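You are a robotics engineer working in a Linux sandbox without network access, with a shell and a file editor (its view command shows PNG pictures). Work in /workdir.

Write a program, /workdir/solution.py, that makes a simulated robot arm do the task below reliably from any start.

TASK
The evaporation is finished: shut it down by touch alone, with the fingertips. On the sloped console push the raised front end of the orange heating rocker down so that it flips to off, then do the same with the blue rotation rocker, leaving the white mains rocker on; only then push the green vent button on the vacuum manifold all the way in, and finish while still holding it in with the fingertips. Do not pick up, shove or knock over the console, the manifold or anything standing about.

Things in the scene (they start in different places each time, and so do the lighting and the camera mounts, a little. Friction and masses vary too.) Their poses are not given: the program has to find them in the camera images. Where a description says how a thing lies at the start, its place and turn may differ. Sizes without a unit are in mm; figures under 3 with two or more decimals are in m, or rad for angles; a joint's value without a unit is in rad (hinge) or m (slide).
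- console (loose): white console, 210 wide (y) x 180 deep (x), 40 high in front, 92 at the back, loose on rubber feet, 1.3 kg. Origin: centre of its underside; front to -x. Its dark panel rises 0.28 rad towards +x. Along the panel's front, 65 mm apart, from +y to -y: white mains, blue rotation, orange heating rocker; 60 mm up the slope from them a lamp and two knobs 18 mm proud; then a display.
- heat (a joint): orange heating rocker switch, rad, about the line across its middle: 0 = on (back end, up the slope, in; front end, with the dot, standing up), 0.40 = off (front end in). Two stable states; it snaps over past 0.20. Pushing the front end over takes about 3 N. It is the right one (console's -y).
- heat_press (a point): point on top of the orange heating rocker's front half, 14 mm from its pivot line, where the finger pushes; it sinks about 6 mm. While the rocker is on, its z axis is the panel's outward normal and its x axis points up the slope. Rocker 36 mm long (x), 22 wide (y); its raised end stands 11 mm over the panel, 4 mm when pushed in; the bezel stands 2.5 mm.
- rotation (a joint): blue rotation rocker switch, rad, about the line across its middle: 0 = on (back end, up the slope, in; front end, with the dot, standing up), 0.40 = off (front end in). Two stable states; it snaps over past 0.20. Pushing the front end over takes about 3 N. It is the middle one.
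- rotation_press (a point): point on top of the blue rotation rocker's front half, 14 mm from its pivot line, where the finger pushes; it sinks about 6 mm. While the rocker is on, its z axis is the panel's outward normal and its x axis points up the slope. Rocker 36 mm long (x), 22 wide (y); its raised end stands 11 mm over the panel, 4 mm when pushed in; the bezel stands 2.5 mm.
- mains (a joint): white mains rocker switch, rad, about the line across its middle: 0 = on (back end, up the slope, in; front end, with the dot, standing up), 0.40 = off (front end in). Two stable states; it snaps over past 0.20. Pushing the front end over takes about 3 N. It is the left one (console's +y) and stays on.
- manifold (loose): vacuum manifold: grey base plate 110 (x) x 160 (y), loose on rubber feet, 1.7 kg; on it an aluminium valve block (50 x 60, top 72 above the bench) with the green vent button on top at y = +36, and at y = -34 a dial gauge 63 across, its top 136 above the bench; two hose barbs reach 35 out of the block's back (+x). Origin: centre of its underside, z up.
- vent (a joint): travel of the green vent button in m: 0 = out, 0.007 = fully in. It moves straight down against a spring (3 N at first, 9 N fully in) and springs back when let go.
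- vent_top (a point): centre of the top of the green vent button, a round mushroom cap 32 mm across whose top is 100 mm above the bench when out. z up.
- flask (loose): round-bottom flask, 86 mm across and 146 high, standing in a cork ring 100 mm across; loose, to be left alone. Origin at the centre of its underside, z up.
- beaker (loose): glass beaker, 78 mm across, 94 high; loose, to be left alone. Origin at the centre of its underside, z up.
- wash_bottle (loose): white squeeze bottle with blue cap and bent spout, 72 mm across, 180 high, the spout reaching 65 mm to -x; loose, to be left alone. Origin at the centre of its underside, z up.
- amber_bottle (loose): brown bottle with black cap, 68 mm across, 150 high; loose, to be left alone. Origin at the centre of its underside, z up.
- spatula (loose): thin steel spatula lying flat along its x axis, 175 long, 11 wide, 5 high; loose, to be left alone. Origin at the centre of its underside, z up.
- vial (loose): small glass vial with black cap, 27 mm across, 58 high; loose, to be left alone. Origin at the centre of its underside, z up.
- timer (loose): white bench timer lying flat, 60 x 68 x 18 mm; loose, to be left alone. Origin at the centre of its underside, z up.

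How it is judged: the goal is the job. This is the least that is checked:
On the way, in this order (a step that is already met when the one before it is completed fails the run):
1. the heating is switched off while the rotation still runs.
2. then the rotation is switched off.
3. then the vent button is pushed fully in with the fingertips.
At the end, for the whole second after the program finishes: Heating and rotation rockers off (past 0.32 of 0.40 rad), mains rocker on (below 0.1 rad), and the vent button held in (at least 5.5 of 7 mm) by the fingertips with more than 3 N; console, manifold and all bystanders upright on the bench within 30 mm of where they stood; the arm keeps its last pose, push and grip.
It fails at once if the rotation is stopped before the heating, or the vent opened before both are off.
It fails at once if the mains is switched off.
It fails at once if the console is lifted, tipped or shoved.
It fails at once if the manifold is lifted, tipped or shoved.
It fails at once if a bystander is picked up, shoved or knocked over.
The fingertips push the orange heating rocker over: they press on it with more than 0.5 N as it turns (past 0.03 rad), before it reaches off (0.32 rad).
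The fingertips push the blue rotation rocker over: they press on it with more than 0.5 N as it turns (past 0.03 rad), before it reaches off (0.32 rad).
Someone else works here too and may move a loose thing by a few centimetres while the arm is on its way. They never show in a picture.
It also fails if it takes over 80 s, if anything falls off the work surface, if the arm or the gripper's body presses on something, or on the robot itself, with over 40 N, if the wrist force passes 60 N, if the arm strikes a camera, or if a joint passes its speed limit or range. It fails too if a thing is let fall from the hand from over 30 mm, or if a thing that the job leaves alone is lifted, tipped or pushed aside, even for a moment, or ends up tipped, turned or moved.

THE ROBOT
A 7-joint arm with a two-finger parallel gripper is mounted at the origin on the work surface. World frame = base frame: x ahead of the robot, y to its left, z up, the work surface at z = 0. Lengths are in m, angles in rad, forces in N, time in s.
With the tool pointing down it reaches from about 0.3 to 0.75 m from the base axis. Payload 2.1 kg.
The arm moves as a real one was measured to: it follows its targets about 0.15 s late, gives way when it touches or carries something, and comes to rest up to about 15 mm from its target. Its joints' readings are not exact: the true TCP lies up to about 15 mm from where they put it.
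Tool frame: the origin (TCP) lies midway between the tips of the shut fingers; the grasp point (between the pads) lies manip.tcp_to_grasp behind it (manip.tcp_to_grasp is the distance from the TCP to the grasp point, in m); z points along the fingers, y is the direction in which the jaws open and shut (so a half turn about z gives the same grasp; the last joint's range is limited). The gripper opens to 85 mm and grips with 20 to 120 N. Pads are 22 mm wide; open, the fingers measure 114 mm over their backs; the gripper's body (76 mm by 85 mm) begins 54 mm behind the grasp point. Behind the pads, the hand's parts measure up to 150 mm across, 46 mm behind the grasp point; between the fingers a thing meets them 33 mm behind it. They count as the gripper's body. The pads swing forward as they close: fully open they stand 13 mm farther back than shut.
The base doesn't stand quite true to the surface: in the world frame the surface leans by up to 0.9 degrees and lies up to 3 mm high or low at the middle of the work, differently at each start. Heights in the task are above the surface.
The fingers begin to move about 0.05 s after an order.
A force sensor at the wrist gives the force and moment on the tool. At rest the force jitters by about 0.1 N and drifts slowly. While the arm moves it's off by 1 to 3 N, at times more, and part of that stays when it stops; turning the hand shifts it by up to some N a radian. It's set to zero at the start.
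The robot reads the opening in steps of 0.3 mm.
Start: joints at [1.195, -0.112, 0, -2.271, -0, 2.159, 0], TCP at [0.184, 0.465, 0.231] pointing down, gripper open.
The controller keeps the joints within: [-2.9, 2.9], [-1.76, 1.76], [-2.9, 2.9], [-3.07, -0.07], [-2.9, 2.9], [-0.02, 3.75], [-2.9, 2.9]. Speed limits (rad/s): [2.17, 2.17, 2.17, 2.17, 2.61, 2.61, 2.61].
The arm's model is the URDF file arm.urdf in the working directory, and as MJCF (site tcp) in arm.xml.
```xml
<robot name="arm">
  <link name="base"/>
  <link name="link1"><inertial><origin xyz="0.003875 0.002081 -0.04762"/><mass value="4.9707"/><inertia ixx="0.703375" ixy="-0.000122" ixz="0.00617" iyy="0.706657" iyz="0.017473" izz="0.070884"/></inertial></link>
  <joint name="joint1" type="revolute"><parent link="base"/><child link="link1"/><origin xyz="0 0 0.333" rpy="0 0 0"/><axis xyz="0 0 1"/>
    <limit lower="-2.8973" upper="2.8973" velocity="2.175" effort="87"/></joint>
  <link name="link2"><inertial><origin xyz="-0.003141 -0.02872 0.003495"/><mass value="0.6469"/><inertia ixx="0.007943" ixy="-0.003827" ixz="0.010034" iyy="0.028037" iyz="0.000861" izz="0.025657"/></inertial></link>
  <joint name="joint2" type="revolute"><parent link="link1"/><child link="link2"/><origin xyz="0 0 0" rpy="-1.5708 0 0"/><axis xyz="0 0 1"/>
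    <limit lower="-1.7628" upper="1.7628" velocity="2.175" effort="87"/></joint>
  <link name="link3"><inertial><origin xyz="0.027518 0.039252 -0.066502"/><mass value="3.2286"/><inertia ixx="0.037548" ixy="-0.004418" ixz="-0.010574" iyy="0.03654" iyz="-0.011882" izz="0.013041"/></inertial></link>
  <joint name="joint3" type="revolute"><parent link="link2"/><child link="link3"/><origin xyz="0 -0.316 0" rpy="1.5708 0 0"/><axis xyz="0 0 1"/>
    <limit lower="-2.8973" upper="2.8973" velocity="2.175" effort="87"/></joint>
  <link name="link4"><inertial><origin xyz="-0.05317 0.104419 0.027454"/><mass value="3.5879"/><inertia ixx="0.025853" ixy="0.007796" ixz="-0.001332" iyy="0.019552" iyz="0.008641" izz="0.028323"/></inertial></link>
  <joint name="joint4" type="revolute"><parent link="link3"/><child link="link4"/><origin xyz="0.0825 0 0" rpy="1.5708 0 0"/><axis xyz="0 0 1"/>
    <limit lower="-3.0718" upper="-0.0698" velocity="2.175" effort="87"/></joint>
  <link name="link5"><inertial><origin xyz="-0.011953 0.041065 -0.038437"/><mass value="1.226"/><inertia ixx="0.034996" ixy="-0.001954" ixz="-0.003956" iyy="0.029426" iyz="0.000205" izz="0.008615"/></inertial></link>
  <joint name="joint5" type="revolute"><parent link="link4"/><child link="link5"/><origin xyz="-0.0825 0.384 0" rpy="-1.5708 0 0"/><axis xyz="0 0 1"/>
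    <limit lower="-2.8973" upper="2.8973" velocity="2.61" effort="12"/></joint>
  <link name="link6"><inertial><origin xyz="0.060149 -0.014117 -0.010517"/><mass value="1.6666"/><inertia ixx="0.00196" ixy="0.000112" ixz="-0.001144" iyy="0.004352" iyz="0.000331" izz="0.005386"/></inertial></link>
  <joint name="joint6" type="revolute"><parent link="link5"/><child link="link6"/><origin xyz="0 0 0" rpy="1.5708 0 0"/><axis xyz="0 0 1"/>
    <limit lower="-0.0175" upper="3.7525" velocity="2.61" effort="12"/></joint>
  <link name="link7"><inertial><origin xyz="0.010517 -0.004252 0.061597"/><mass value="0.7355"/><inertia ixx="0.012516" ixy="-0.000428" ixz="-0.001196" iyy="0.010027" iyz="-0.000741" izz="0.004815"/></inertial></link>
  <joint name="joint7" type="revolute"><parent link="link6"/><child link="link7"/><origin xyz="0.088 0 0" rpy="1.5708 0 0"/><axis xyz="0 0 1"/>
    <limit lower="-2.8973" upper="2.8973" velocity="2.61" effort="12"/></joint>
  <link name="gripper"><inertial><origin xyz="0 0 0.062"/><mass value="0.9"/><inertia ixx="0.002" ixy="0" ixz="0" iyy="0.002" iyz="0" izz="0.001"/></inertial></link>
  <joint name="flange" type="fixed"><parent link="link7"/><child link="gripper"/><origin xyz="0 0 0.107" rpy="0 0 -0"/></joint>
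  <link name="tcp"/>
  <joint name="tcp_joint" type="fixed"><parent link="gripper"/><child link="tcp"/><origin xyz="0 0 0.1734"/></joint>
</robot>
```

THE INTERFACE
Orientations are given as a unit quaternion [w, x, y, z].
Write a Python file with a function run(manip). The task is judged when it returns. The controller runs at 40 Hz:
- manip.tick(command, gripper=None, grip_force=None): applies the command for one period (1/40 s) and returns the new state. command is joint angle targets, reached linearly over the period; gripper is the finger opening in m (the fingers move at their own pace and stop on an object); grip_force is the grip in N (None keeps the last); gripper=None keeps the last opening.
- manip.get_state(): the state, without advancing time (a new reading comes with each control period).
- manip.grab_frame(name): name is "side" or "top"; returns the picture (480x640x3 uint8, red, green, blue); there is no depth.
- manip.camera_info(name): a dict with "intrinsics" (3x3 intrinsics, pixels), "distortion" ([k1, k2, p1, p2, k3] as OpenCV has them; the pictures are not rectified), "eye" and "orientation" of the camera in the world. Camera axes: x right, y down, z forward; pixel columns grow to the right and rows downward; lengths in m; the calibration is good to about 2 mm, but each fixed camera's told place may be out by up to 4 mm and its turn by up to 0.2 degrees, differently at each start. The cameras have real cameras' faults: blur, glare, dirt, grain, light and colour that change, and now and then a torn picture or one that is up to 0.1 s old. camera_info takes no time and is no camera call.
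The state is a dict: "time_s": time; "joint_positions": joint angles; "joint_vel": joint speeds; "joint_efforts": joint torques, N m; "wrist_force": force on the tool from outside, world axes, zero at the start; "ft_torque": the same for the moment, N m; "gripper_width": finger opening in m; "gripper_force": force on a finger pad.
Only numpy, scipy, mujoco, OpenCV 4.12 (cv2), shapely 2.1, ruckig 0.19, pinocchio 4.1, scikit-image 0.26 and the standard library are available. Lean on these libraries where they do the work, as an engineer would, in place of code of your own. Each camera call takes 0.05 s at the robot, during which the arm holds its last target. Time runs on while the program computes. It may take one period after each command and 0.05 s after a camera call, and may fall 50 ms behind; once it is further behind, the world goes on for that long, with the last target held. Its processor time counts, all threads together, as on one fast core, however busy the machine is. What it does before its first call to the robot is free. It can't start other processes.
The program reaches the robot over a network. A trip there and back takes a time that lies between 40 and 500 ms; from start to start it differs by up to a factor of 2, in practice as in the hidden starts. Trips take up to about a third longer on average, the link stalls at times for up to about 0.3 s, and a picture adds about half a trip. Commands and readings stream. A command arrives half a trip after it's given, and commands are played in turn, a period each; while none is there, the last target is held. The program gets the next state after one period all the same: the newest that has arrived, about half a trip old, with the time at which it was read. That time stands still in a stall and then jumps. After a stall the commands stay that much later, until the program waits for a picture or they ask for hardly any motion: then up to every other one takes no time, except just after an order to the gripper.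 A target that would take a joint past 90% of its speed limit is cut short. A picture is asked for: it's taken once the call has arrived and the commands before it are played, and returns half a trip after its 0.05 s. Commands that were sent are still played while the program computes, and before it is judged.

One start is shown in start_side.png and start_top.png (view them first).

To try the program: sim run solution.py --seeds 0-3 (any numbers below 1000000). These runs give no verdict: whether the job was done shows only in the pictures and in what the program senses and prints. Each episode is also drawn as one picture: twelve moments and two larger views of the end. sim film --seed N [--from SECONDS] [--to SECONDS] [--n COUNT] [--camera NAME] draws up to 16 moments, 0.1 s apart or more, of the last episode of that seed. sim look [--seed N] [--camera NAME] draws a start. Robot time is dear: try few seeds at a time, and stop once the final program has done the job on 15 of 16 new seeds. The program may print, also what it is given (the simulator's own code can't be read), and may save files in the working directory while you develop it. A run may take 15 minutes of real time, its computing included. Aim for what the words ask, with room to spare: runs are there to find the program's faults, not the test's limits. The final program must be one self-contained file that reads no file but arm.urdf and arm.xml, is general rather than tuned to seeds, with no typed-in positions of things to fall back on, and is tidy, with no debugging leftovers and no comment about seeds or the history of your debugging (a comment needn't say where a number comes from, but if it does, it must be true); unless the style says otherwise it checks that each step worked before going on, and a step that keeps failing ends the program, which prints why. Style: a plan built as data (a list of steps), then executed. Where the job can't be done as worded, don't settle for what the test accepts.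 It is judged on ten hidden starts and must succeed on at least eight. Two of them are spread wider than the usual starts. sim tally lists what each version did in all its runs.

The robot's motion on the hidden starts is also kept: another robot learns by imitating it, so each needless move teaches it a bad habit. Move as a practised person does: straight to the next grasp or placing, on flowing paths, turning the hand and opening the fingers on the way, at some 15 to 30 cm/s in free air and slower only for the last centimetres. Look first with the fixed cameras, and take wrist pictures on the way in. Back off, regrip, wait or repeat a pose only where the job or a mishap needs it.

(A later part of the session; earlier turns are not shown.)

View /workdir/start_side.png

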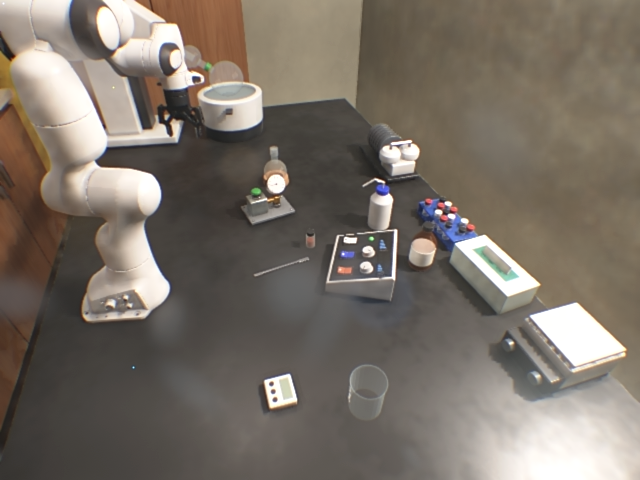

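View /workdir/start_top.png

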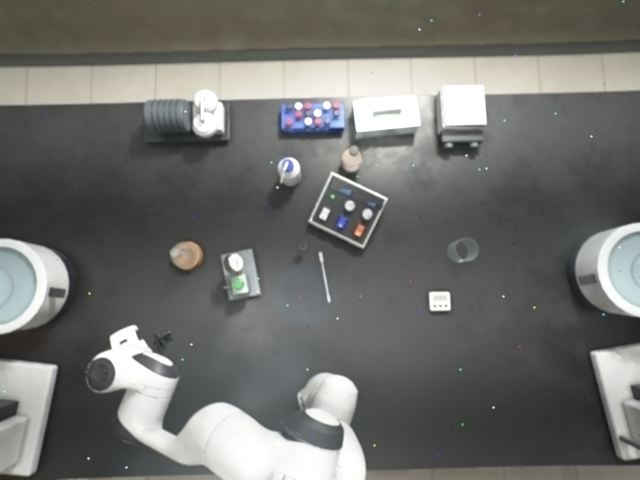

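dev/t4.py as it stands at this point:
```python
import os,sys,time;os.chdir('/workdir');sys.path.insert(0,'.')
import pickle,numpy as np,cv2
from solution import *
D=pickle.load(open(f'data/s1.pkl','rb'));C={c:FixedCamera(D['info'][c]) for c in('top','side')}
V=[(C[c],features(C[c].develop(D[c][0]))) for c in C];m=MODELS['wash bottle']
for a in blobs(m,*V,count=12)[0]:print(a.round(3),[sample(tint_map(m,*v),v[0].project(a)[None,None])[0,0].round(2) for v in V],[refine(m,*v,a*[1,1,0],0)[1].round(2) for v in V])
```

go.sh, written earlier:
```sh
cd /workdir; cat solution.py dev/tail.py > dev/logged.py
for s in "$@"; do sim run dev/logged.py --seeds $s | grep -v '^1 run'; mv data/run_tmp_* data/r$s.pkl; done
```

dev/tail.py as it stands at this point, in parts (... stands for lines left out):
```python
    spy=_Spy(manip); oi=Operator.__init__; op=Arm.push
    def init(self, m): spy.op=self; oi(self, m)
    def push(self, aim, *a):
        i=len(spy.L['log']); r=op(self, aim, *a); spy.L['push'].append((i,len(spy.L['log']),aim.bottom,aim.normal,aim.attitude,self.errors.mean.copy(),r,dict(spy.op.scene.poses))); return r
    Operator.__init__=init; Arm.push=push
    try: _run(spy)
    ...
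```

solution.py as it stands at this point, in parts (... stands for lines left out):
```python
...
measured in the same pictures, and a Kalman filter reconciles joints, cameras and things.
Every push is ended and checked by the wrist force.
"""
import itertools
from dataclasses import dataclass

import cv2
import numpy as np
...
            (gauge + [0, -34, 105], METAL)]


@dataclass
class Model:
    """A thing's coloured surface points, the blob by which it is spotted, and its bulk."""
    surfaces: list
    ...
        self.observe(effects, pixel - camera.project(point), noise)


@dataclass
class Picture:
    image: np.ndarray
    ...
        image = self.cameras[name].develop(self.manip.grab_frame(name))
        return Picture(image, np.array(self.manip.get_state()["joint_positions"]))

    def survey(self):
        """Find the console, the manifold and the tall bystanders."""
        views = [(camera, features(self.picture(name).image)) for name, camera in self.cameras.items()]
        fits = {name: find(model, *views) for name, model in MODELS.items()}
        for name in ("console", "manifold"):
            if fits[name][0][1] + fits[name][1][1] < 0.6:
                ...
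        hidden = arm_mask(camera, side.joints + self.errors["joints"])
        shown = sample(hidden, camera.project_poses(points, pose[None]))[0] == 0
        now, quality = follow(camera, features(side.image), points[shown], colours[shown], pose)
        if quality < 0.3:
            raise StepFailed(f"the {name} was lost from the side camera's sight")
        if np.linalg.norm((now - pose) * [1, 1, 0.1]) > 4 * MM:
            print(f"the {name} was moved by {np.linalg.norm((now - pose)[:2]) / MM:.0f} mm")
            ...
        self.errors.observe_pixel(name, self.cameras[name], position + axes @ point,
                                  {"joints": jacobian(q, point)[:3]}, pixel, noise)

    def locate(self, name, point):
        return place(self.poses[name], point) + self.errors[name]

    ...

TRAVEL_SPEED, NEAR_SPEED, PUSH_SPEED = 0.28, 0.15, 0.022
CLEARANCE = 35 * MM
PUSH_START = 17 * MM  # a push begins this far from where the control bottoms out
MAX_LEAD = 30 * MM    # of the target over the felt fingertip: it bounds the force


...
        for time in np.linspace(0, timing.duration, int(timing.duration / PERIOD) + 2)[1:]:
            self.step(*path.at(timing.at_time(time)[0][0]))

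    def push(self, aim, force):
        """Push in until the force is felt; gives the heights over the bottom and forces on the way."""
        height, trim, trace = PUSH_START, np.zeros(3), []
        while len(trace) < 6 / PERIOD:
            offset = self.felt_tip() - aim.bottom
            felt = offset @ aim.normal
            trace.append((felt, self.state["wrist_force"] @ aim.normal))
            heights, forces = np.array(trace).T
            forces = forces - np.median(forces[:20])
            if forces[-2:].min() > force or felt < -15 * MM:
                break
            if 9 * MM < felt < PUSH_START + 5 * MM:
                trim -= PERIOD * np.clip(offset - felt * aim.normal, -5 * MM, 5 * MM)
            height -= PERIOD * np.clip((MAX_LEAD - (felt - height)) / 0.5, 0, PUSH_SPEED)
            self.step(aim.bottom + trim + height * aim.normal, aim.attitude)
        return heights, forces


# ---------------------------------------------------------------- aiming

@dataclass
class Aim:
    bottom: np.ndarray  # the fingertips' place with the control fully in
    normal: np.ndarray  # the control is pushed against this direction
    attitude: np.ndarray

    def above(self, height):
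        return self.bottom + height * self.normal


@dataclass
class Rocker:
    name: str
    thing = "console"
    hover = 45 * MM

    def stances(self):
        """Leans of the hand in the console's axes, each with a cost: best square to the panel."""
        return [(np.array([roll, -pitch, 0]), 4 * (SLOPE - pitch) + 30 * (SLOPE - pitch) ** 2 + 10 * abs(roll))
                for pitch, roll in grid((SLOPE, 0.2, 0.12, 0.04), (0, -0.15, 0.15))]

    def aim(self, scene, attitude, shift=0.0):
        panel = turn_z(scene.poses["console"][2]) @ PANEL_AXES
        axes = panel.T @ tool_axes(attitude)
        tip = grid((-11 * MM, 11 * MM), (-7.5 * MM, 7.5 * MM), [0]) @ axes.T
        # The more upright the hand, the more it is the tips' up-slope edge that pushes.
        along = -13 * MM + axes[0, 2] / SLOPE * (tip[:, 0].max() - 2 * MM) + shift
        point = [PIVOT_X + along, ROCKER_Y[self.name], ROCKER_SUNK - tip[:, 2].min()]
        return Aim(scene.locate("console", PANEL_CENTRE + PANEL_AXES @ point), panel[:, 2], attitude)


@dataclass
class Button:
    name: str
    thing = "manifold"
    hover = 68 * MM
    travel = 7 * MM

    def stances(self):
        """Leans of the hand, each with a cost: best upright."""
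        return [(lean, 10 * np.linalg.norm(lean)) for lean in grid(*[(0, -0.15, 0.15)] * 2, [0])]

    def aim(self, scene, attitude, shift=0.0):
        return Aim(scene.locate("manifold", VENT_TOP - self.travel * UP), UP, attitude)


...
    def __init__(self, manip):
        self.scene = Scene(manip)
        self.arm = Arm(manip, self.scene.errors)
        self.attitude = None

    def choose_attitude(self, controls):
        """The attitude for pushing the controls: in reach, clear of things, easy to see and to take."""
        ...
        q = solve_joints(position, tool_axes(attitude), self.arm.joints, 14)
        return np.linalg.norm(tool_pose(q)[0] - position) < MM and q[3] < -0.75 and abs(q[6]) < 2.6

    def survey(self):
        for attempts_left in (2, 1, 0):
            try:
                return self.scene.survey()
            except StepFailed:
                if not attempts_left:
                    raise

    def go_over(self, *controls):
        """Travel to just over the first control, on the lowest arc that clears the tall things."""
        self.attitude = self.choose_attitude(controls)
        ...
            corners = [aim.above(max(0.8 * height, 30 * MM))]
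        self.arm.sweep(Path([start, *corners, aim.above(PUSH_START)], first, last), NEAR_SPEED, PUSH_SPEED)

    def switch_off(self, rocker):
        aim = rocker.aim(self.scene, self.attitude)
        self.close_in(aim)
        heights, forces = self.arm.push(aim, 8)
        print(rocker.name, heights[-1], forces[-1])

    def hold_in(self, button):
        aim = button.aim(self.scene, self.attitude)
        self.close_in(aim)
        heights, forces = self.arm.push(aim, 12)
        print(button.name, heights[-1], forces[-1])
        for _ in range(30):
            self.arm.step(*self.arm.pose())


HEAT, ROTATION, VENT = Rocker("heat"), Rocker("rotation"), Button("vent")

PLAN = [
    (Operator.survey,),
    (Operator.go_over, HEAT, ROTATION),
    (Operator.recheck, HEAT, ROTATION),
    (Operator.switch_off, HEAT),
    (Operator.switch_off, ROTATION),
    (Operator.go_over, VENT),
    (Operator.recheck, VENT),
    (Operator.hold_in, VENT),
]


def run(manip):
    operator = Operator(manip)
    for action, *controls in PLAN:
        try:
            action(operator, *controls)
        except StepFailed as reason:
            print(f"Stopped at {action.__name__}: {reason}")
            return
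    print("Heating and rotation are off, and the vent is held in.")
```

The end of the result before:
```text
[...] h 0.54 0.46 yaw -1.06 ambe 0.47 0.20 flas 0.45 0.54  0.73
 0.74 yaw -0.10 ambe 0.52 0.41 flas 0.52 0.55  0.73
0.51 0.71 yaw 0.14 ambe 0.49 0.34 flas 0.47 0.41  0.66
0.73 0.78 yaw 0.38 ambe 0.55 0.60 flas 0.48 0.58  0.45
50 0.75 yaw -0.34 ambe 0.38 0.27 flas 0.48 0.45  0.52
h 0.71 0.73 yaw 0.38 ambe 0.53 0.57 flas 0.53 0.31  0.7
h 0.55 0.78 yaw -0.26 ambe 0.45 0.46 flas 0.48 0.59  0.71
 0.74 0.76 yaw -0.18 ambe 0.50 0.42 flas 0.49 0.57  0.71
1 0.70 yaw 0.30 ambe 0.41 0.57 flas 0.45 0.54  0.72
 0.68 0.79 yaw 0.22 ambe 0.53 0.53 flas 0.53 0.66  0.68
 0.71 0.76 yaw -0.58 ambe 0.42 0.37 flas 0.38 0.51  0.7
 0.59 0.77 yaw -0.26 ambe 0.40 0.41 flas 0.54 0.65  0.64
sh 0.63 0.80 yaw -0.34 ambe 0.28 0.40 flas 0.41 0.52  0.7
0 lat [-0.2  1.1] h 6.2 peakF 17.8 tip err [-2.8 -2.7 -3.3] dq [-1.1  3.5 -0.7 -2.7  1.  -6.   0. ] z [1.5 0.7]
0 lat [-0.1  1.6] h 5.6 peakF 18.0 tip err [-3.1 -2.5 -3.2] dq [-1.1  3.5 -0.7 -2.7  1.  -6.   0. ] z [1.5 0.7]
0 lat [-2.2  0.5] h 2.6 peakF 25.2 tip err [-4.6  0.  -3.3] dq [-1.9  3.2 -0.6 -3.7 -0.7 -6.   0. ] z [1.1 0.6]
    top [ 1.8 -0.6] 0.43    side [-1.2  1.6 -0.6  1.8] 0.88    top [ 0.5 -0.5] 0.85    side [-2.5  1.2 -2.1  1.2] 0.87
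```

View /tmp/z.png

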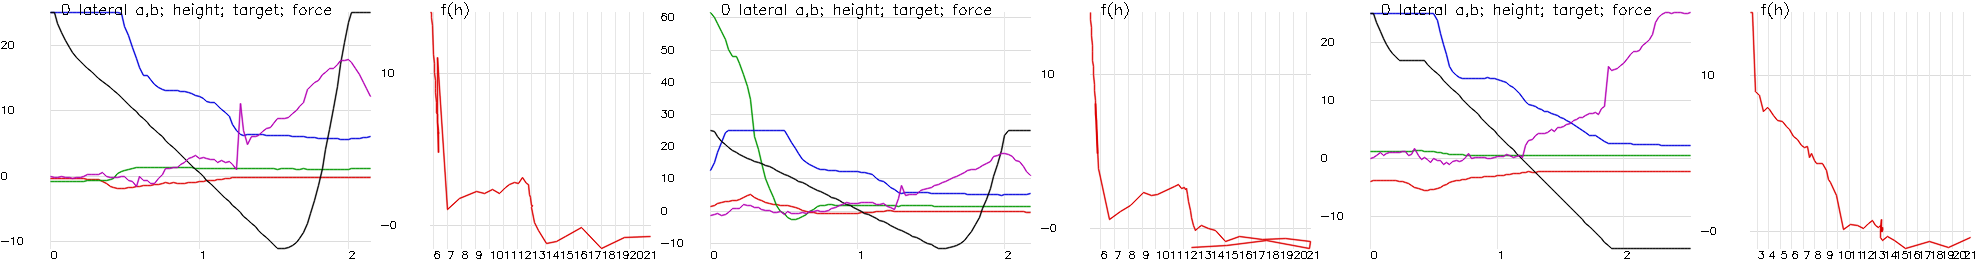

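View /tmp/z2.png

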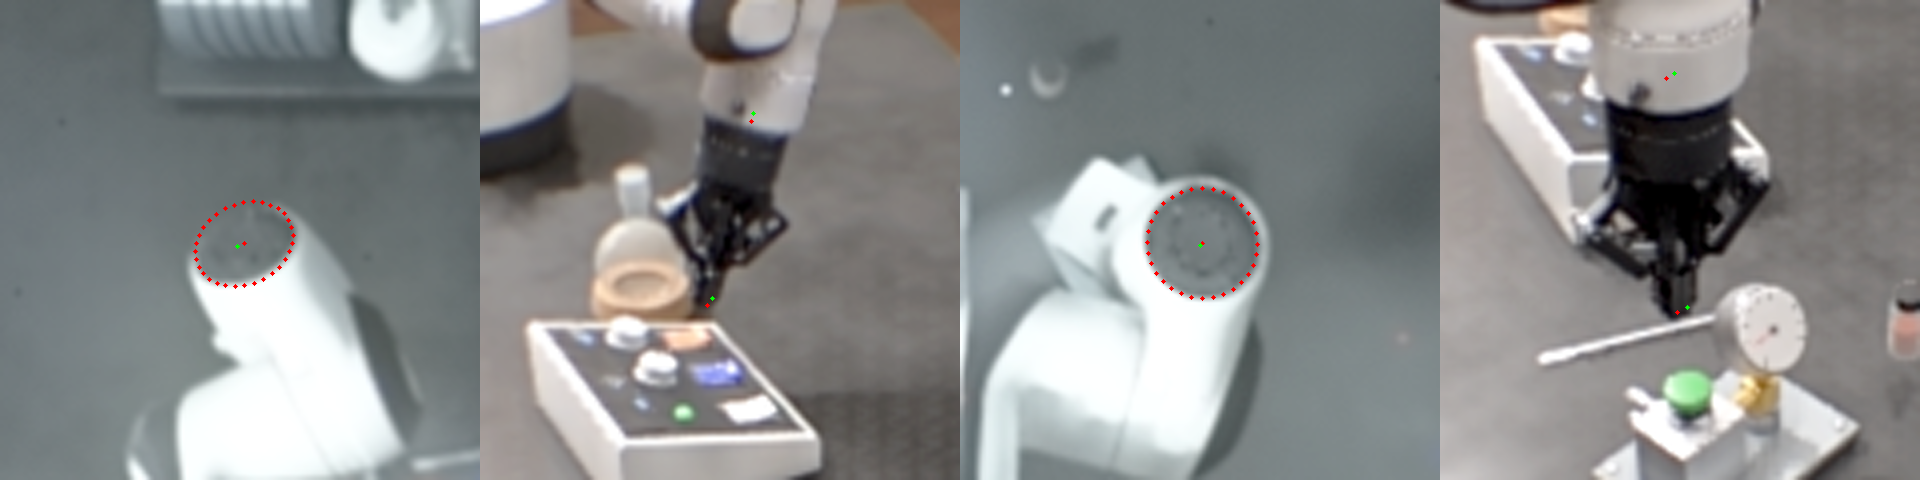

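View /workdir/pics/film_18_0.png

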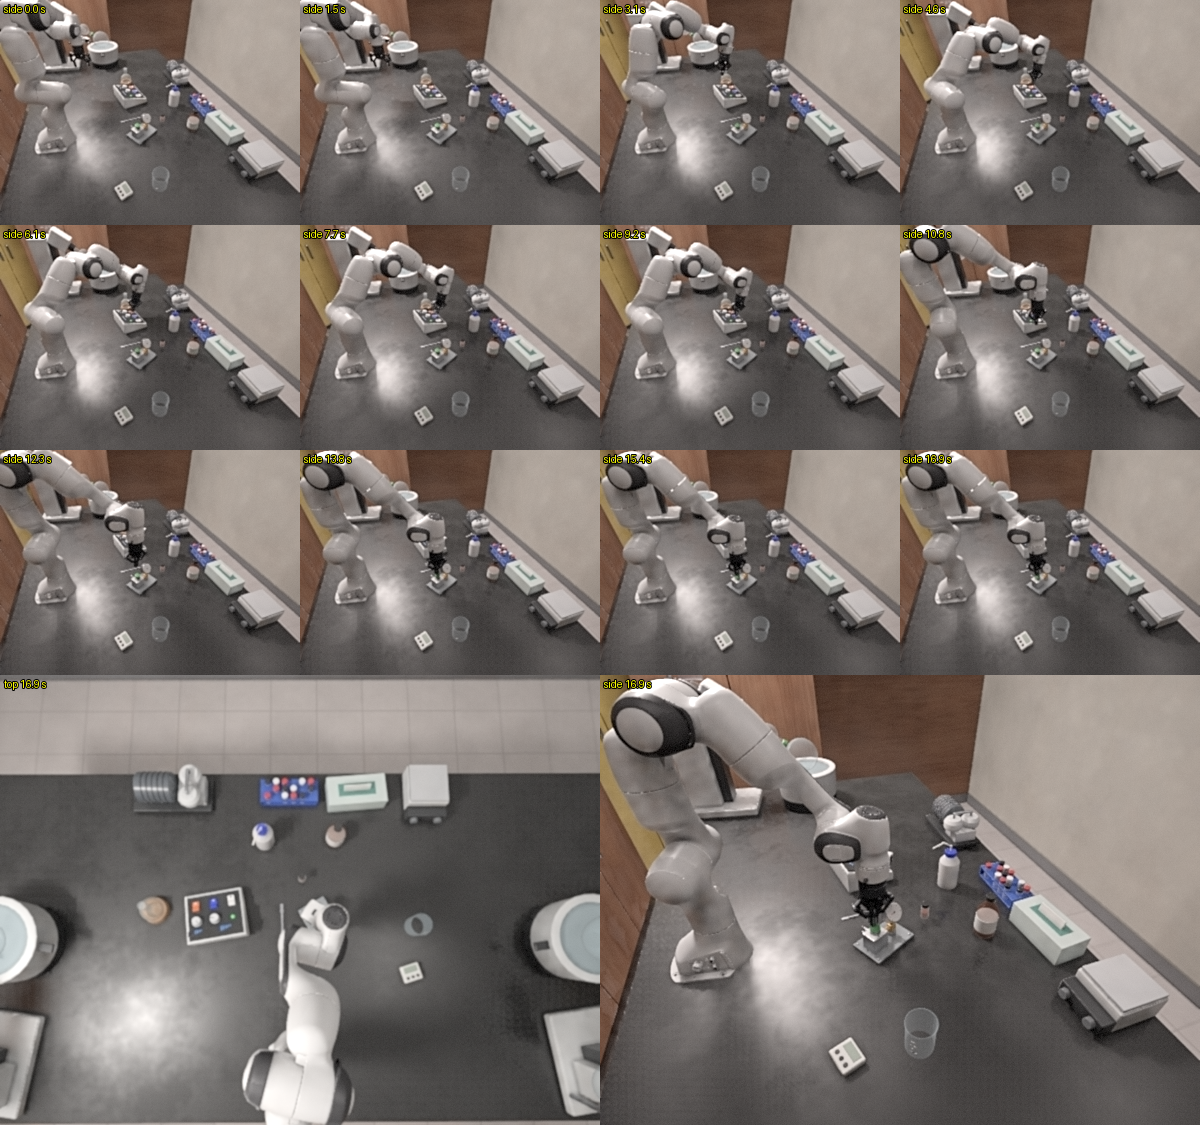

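```bash
cd /workdir; python - <<'E'
s=open('solution.py').read()
a=s.index("    def push(self");b=s.index("# ---------------------------------------------------------------- aiming")
s=s[:a]+'''    def push(self, aim, force):
        """Push along the aim until the force is felt, and give what was felt on the way."""
        height, floor, trim = PUSH_START, -np.inf, np.zeros(3)
        stroke = Stroke()
        while True:
            offset = self.felt_tip() - aim.bottom
            felt = offset @ aim.normal
            stroke.add(self.state["time_s"], felt, self.state["wrist_force"] @ aim.normal)
            if stroke.holds(force):
                return stroke
            if felt < -12 * MM or stroke.times[-1] - stroke.times[0] > 8:
                raise StepFailed("the fingertips met nothing firm")
            if floor == -np.inf and felt < PUSH_START and stroke.holds(1.6):
                # The readings come late, so slow down ahead of them, once the target is deep enough.
                floor = felt - TRAVEL - force / STIFFNESS
            if floor == -np.inf and felt < PUSH_START + 5 * MM:
                trim -= PERIOD * np.clip(offset - felt * aim.normal, -5 * MM, 5 * MM)
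            speed = PUSH_SPEED if height > floor else PUSH_SPEED / 5
            height -= PERIOD * np.clip((MAX_LEAD - (felt - height)) / 0.3, 0, speed)
            self.step(aim.bottom + trim + height * aim.normal, aim.attitude)


class Stroke:
    """The fingertips' heights and the forces on them during one push."""

    def __init__(self):
        self.times, self.heights, self.forces = [], [], []

    def add(self, time, height, force):
        if not self.times or time > self.times[-1]:
            self.times.append(time)
            self.heights.append(height)
            self.forces.append(force)

    def holds(self, force):
        """Whether the last few readings all exceed those of the free approach by the force."""
        return len(self.forces) > 12 and min(self.forces[-3:]) - np.median(self.forces[:20]) > force

    def resistance(self, low, high):
        """Mean force met on the way down between two heights over where the stroke ended."""
        heights, forces = np.array(self.heights) - self.heights[-1], np.array(self.forces)
        top = heights.argmax()
        descent = np.minimum.accumulate(heights[top:])
        return np.interp(np.linspace(low, high, 12), descent[::-1], forces[top:][::-1]).mean()

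    def gave_way(self, force):
        """Whether something yielded under at least this force before the stroke bottomed out."""
        return self.resistance(2 * MM, 5 * MM) - self.resistance(9 * MM, 14 * MM) > force


'''+s[b:]
s=s.replace("PUSH_START = 17 * MM","TRAVEL = 7 * MM       # of a rocker's raised end, and of the vent button\nSTIFFNESS = 1200      # N/m, of the arm along a push\nPUSH_START = 19 * MM").replace("MAX_LEAD = 30","MAX_LEAD = 26")
s=s.replace("    travel = 7 * MM\n","").replace("self.travel * UP","TRAVEL * UP")
a=s.index("    def survey(self):\n        for attempts");b=s.index("    def go_over")
s=s[:a]+'''    def survey(self):
        self.scene.survey()

'''+s[b:]
a=s.index("    def switch_off")
s=s[:a]+'''    def switch_off(self, rocker):
        aim = rocker.aim(self.scene, self.attitude, RETRY_SHIFTS[self.misses])
        self.close_in(aim)
        stroke = self.arm.push(aim, 6)
        print(rocker.name, stroke.heights[-1], stroke.resistance(2 * MM, 5 * MM) - stroke.resistance(9 * MM, 14 * MM))
        if not stroke.gave_way(1.2):
            raise StepFailed(f"the {rocker.name} rocker was not felt to go over")
        self.scene.observe_touch(rocker.thing, self.arm.state["joint_positions"], aim.normal, stroke.heights[-1])

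    def hold_in(self, button):
        aim = button.aim(self.scene, self.attitude)
        self.close_in(aim)
        stroke = self.arm.push(aim, 12.5)
        print(button.name, stroke.heights[-1], stroke.resistance(2 * MM, 5 * MM) - stroke.resistance(9 * MM, 14 * MM))
        if not stroke.gave_way(3):
            raise StepFailed(f"the {button.name} button was not felt to go in")
        held = self.arm.pose()
        for _ in range(int(0.6 / PERIOD)):
            self.arm.step(*held)
            stroke.add(self.arm.state["time_s"], stroke.heights[-1], self.arm.state["wrist_force"] @ aim.normal)
        if not stroke.holds(11):
            raise StepFailed(f"the fingertips did not stay on the {button.name} button")

    def back_off(self, control):
        """After a miss: lift the fingertips off again and take another look."""
        aim = control.aim(self.scene, self.attitude)
        start, first = self.arm.pose()
        rise = start + (control.hover - (start - aim.bottom) @ aim.normal) * aim.normal
        self.arm.sweep(Path([start, (start + rise) / 2, rise], first, first), NEAR_SPEED)
        self.recheck(control)

    def carry_out(self, step):
        for self.misses in range(len(RETRY_SHIFTS)):
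            try:
                if self.misses and step.recovery:
                    step.recovery(self, *step.controls)
                step.action(self, *step.controls)
                return True
            except StepFailed as reason:
                print(f"{step.title}: {reason}")
        return False


# ---------------------------------------------------------------- the plan

@dataclass
class Step:
    title: str
    action: Callable
    controls: tuple = ()
    recovery: Callable = None  # done before trying the action again


HEAT, ROTATION, VENT = Rocker("heat"), Rocker("rotation"), Button("vent")

PLAN = [
    Step("look the bench over", Operator.survey),
    Step("go to the console", Operator.go_over, (HEAT, ROTATION)),
    Step("check console and hand", Operator.recheck, (HEAT, ROTATION)),
    Step("switch the heating off", Operator.switch_off, (HEAT,), Operator.back_off),
    Step("switch the rotation off", Operator.switch_off, (ROTATION,), Operator.back_off),
    Step("go to the manifold", Operator.go_over, (VENT,)),
    Step("check manifold and hand", Operator.recheck, (VENT,)),
    Step("hold the vent in", Operator.hold_in, (VENT,), Operator.back_off),
]


def run(manip):
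    operator = Operator(manip)
    for step in PLAN:
        if not operator.carry_out(step):
            print(f"Stopped: the step '{step.title}' kept failing.")
            return
    print("Heating and rotation are off, and the vent is held in.")
'''
s=s.replace("import itertools\n","import itertools\nfrom collections.abc import Callable\n")
s=s.replace("        self.attitude = None\n","        self.attitude = None  # of the hand at the controls it is working on\n        self.misses = 0       # failed tries at the current step\n")
s=s.replace("@dataclass\nclass Aim:","RETRY_SHIFTS = (0, -5 * MM, 5 * MM)  # along a rocker, for each try\n\n\n@dataclass\nclass Aim:")
s=s.replace('''    def locate(self''','''    def observe_touch(self, name, q, normal, height):
        """The fingertips bottomed out on the thing at this height over the expected place."""
        effects = {"joints": normal[None] @ jacobian(q)[:3], name: -normal[None]}
        self.errors.observe(effects, self.errors.rows(effects) @ self.errors.mean - height, 1 * MM)

    def locate(self''')
s=s.replace("        if quality < 0.3:\n","        print('follow', shown.mean(), quality, now - pose)\n        if quality < 0.3:\n")
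open('solution.py','w').write(s)
E
sed -i 's/self.errors.mean.copy(),r,/self.errors.mean.copy(),vars(r),/' dev/tail.py
sed -i "s/wash bottle/flask/" dev/t4.py; python dev/t4.py
bash dev/go.sh 1 2 3 4; python dev/an.py 1 2 3 4
```

View /tmp/z.png

View /tmp/z2.png

```text
seed 1: ran (19.43 s, 0.62 s of it while the program computed)
  peaks (forces smoothed over 0.04 s; joint_speed as a share of its limit): {'wrist_N': 16.12, 'joint_speed': 0.41}
  printed:
    follow 0.9679166666666666 0.8702751 [0. 0. 0.]
    heat 0.0025299858142103686 2.202991953918908
    rotation 0.0010186395710795135 1.5918705789879288
    follow 1.0 0.8000714 [0. 0. 0.]
    vent -0.0001391070586867077 6.145670056777583
    Heating and rotation are off, and the vent is held in.
seed 1 drawn, picture: /workdir/pics/film_19_1.png
seed 2: ran (17.36 s, 0.48 s of it while the program computed)
  peaks (forces smoothed over 0.04 s; joint_speed as a share of its limit): {'wrist_N': 14.28, 'joint_speed': 0.35}
  printed:
    follow 0.9739571838446259 0.8306299 [0. 0. 0.]
    heat 0.006255232504976334 2.9584862437432453
    rotation -0.0002572468024021415 2.118159121625051
    follow 0.7905759162303665 0.8565961 [0. 0. 0.]
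    vent -0.0018800968605498097 6.2375363821541585
    Heating and rotation are off, and the vent is held in.
seed 2 drawn, picture: /workdir/pics/film_20_2.png
seed 3: ran (17.67 s, 0.41 s of it while the program computed)
  peaks (forces smoothed over 0.04 s; joint_speed as a share of its limit): {'wrist_N': 15.36, 'joint_speed': 0.33}
  printed:
    follow 0.9963938973647711 0.7857615 [0. 0. 0.]
    heat 0.00025581492925984744 1.5721197252607448
    rotation 0.001118288046107398 1.9924593507625838
    follow 0.9822834645669292 0.8449298 [0. 0. 0.]
    vent -0.0018407518742580842 6.097768640256888
    Heating and rotation are off, and the vent is held in.
seed 3 drawn, picture: /workdir/pics/film_21_3.png
seed 4: ran (18.47 s, 0.63 s of it while the program computed)
  peaks (forces smoothed over 0.04 s; joint_speed as a share of its limit): {'wrist_N': 14.62, 'joint_speed': 0.37}
  printed:
    follow 0.9625342033256157 0.7901783 [0. 0. 0.]
    heat 0.002278590251857612 2.119450338817805
    rotation 0.0007030430942050337 1.4695967150330536
    follow 1.0 0.85636604 [0. 0. 0.]
    vent -0.0002521594015296308 6.0681534957932515
    Heating and rotation are off, and the vent is held in.
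seed 4 drawn, picture: /workdir/pics/film_22_4.png
1 lat [-0.2 -0.4] h 2.5 peakF 10.1 tip err [-3.2  6.  -3.7] dq [ 1.6  3.3  1.7 -4.6  4.5 -9.8  0. ] z [-1.1 -0.7]
1 lat [-0.4  0.8] h 1.0 peakF 14.3 tip err [-2.8  7.  -4.5] dq [  1.5   4.4   1.9  -5.1   7.1 -10.    0. ] z [ 0.3 -0.4]
1 lat [-1.4 -0.1] h -0.1 peakF 15.5 tip err [-8.2 -0.3 -5.6] dq [  1.7   4.6   2.4  -6.2   7.5 -11.7  -0. ] z [0.2 0.2]
    top [-4.4  2.8] 0.39    side [-3.  -0.4 -0.3  1.2] 0.81    top [-2.6  1.8] 0.76    side [-2.   3.  -0.2  2.7] 0.88
2 lat [ 0.2 -0.6] h 6.3 peakF 13.7 tip err [-2.5  2.4 -1. ] dq [ 1.   0.7  1.4 -1.8  5.1 -3.7  0. ] z [ 0.3 -0.1]
2 lat [ 0.2 -1. ] h -0.3 peakF 11.8 tip err [-3.2  3.5 -2.7] dq [ 1.1  3.4  2.  -2.7 10.9 -1.9  0. ] z [3.6 0.9]
2 lat [-0.9  1.1] h -1.9 peakF 14.1 tip err [-0.7  5.  -3.4] dq [ 1.5  3.3  2.7 -2.9 10.1 -4.3  0. ] z [ 3.1 -0. ]
    top [0.1 1. ] 0.59    side [-2.4 -0.5 -1.  -0. ] 0.97    top [-0.6 -0.2] 0.85    side [-2.1 -1.5 -0.5 -1.4] 0.93
3 lat [0.6 0.9] h 0.3 peakF 15.8 tip err [-4.7 -0.8 -1.5] dq [-1.9  0.3 -1.7 -3.1  7.4 -7.8  0. ] z [-2.7  0.5]
3 lat [0.8 1.4] h 1.1 peakF 13.0 tip err [-4.7 -0.7 -1.8] dq [-1.9  0.4 -1.7 -3.1  7.6 -7.6  0. ] z [-2.5  0.6]
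3 lat [-0.9  0. ] h -1.8 peakF 14.6 tip err [-6.  -0.4 -3.7] dq [  0.3   2.2   0.7  -3.8   6.1 -11.8  -0. ] z [-3.2  1.2]
    top [1.5 1.6] 0.58    side [-3.1  0.9 -0.9  1.1] 0.94    top [0.4 1. ] 0.74    side [-3.   2.6 -0.9  2.6] 0.96
4 lat [ 0.3 -1. ] h 2.3 peakF 10.7 tip err [-4.1  2.  -5.5] dq [ 1.4  4.2  0.9 -5.8  1.2 -0.5 -0. ] z [-1.1  3. ]
4 lat [-0.1 -1.3] h 0.7 peakF 14.1 tip err [-4.6  2.5 -5.8] dq [ 1.4  5.2  1.1 -6.2  3.2 -0.4 -0. ] z [0.1 3.3]
4 lat [-1.2  0.9] h -0.3 peakF 13.9 tip err [-5.2  2.8 -6. ] dq [ 1.5  5.2 -0.5 -5.4  5.8 -6.4  0. ] z [0.4 3.1]
    top [-0.2  4.4] 0.55    side [-3.2  1.1 -2.7  1.3] 0.92    top [1.1 2.6] 0.75    side [-4.   1.5 -2.3  1.6] 0.66
Traceback (most recent call last):
  File "/workdir/dev/t4.py", line 6, in <module>
    for a in blobs(m,*V,count=12)[0]:print(a.round(3),[sample(tint_map(m,*v),v[0].project(a)[None,None])[0,0].round(2) for v in V],[refine(m,*v,a*[1,1,0],0)[1].round(2) for v in V])
                                                              ^^^^^^^^
NameError: name 'tint_map' is not defined
```

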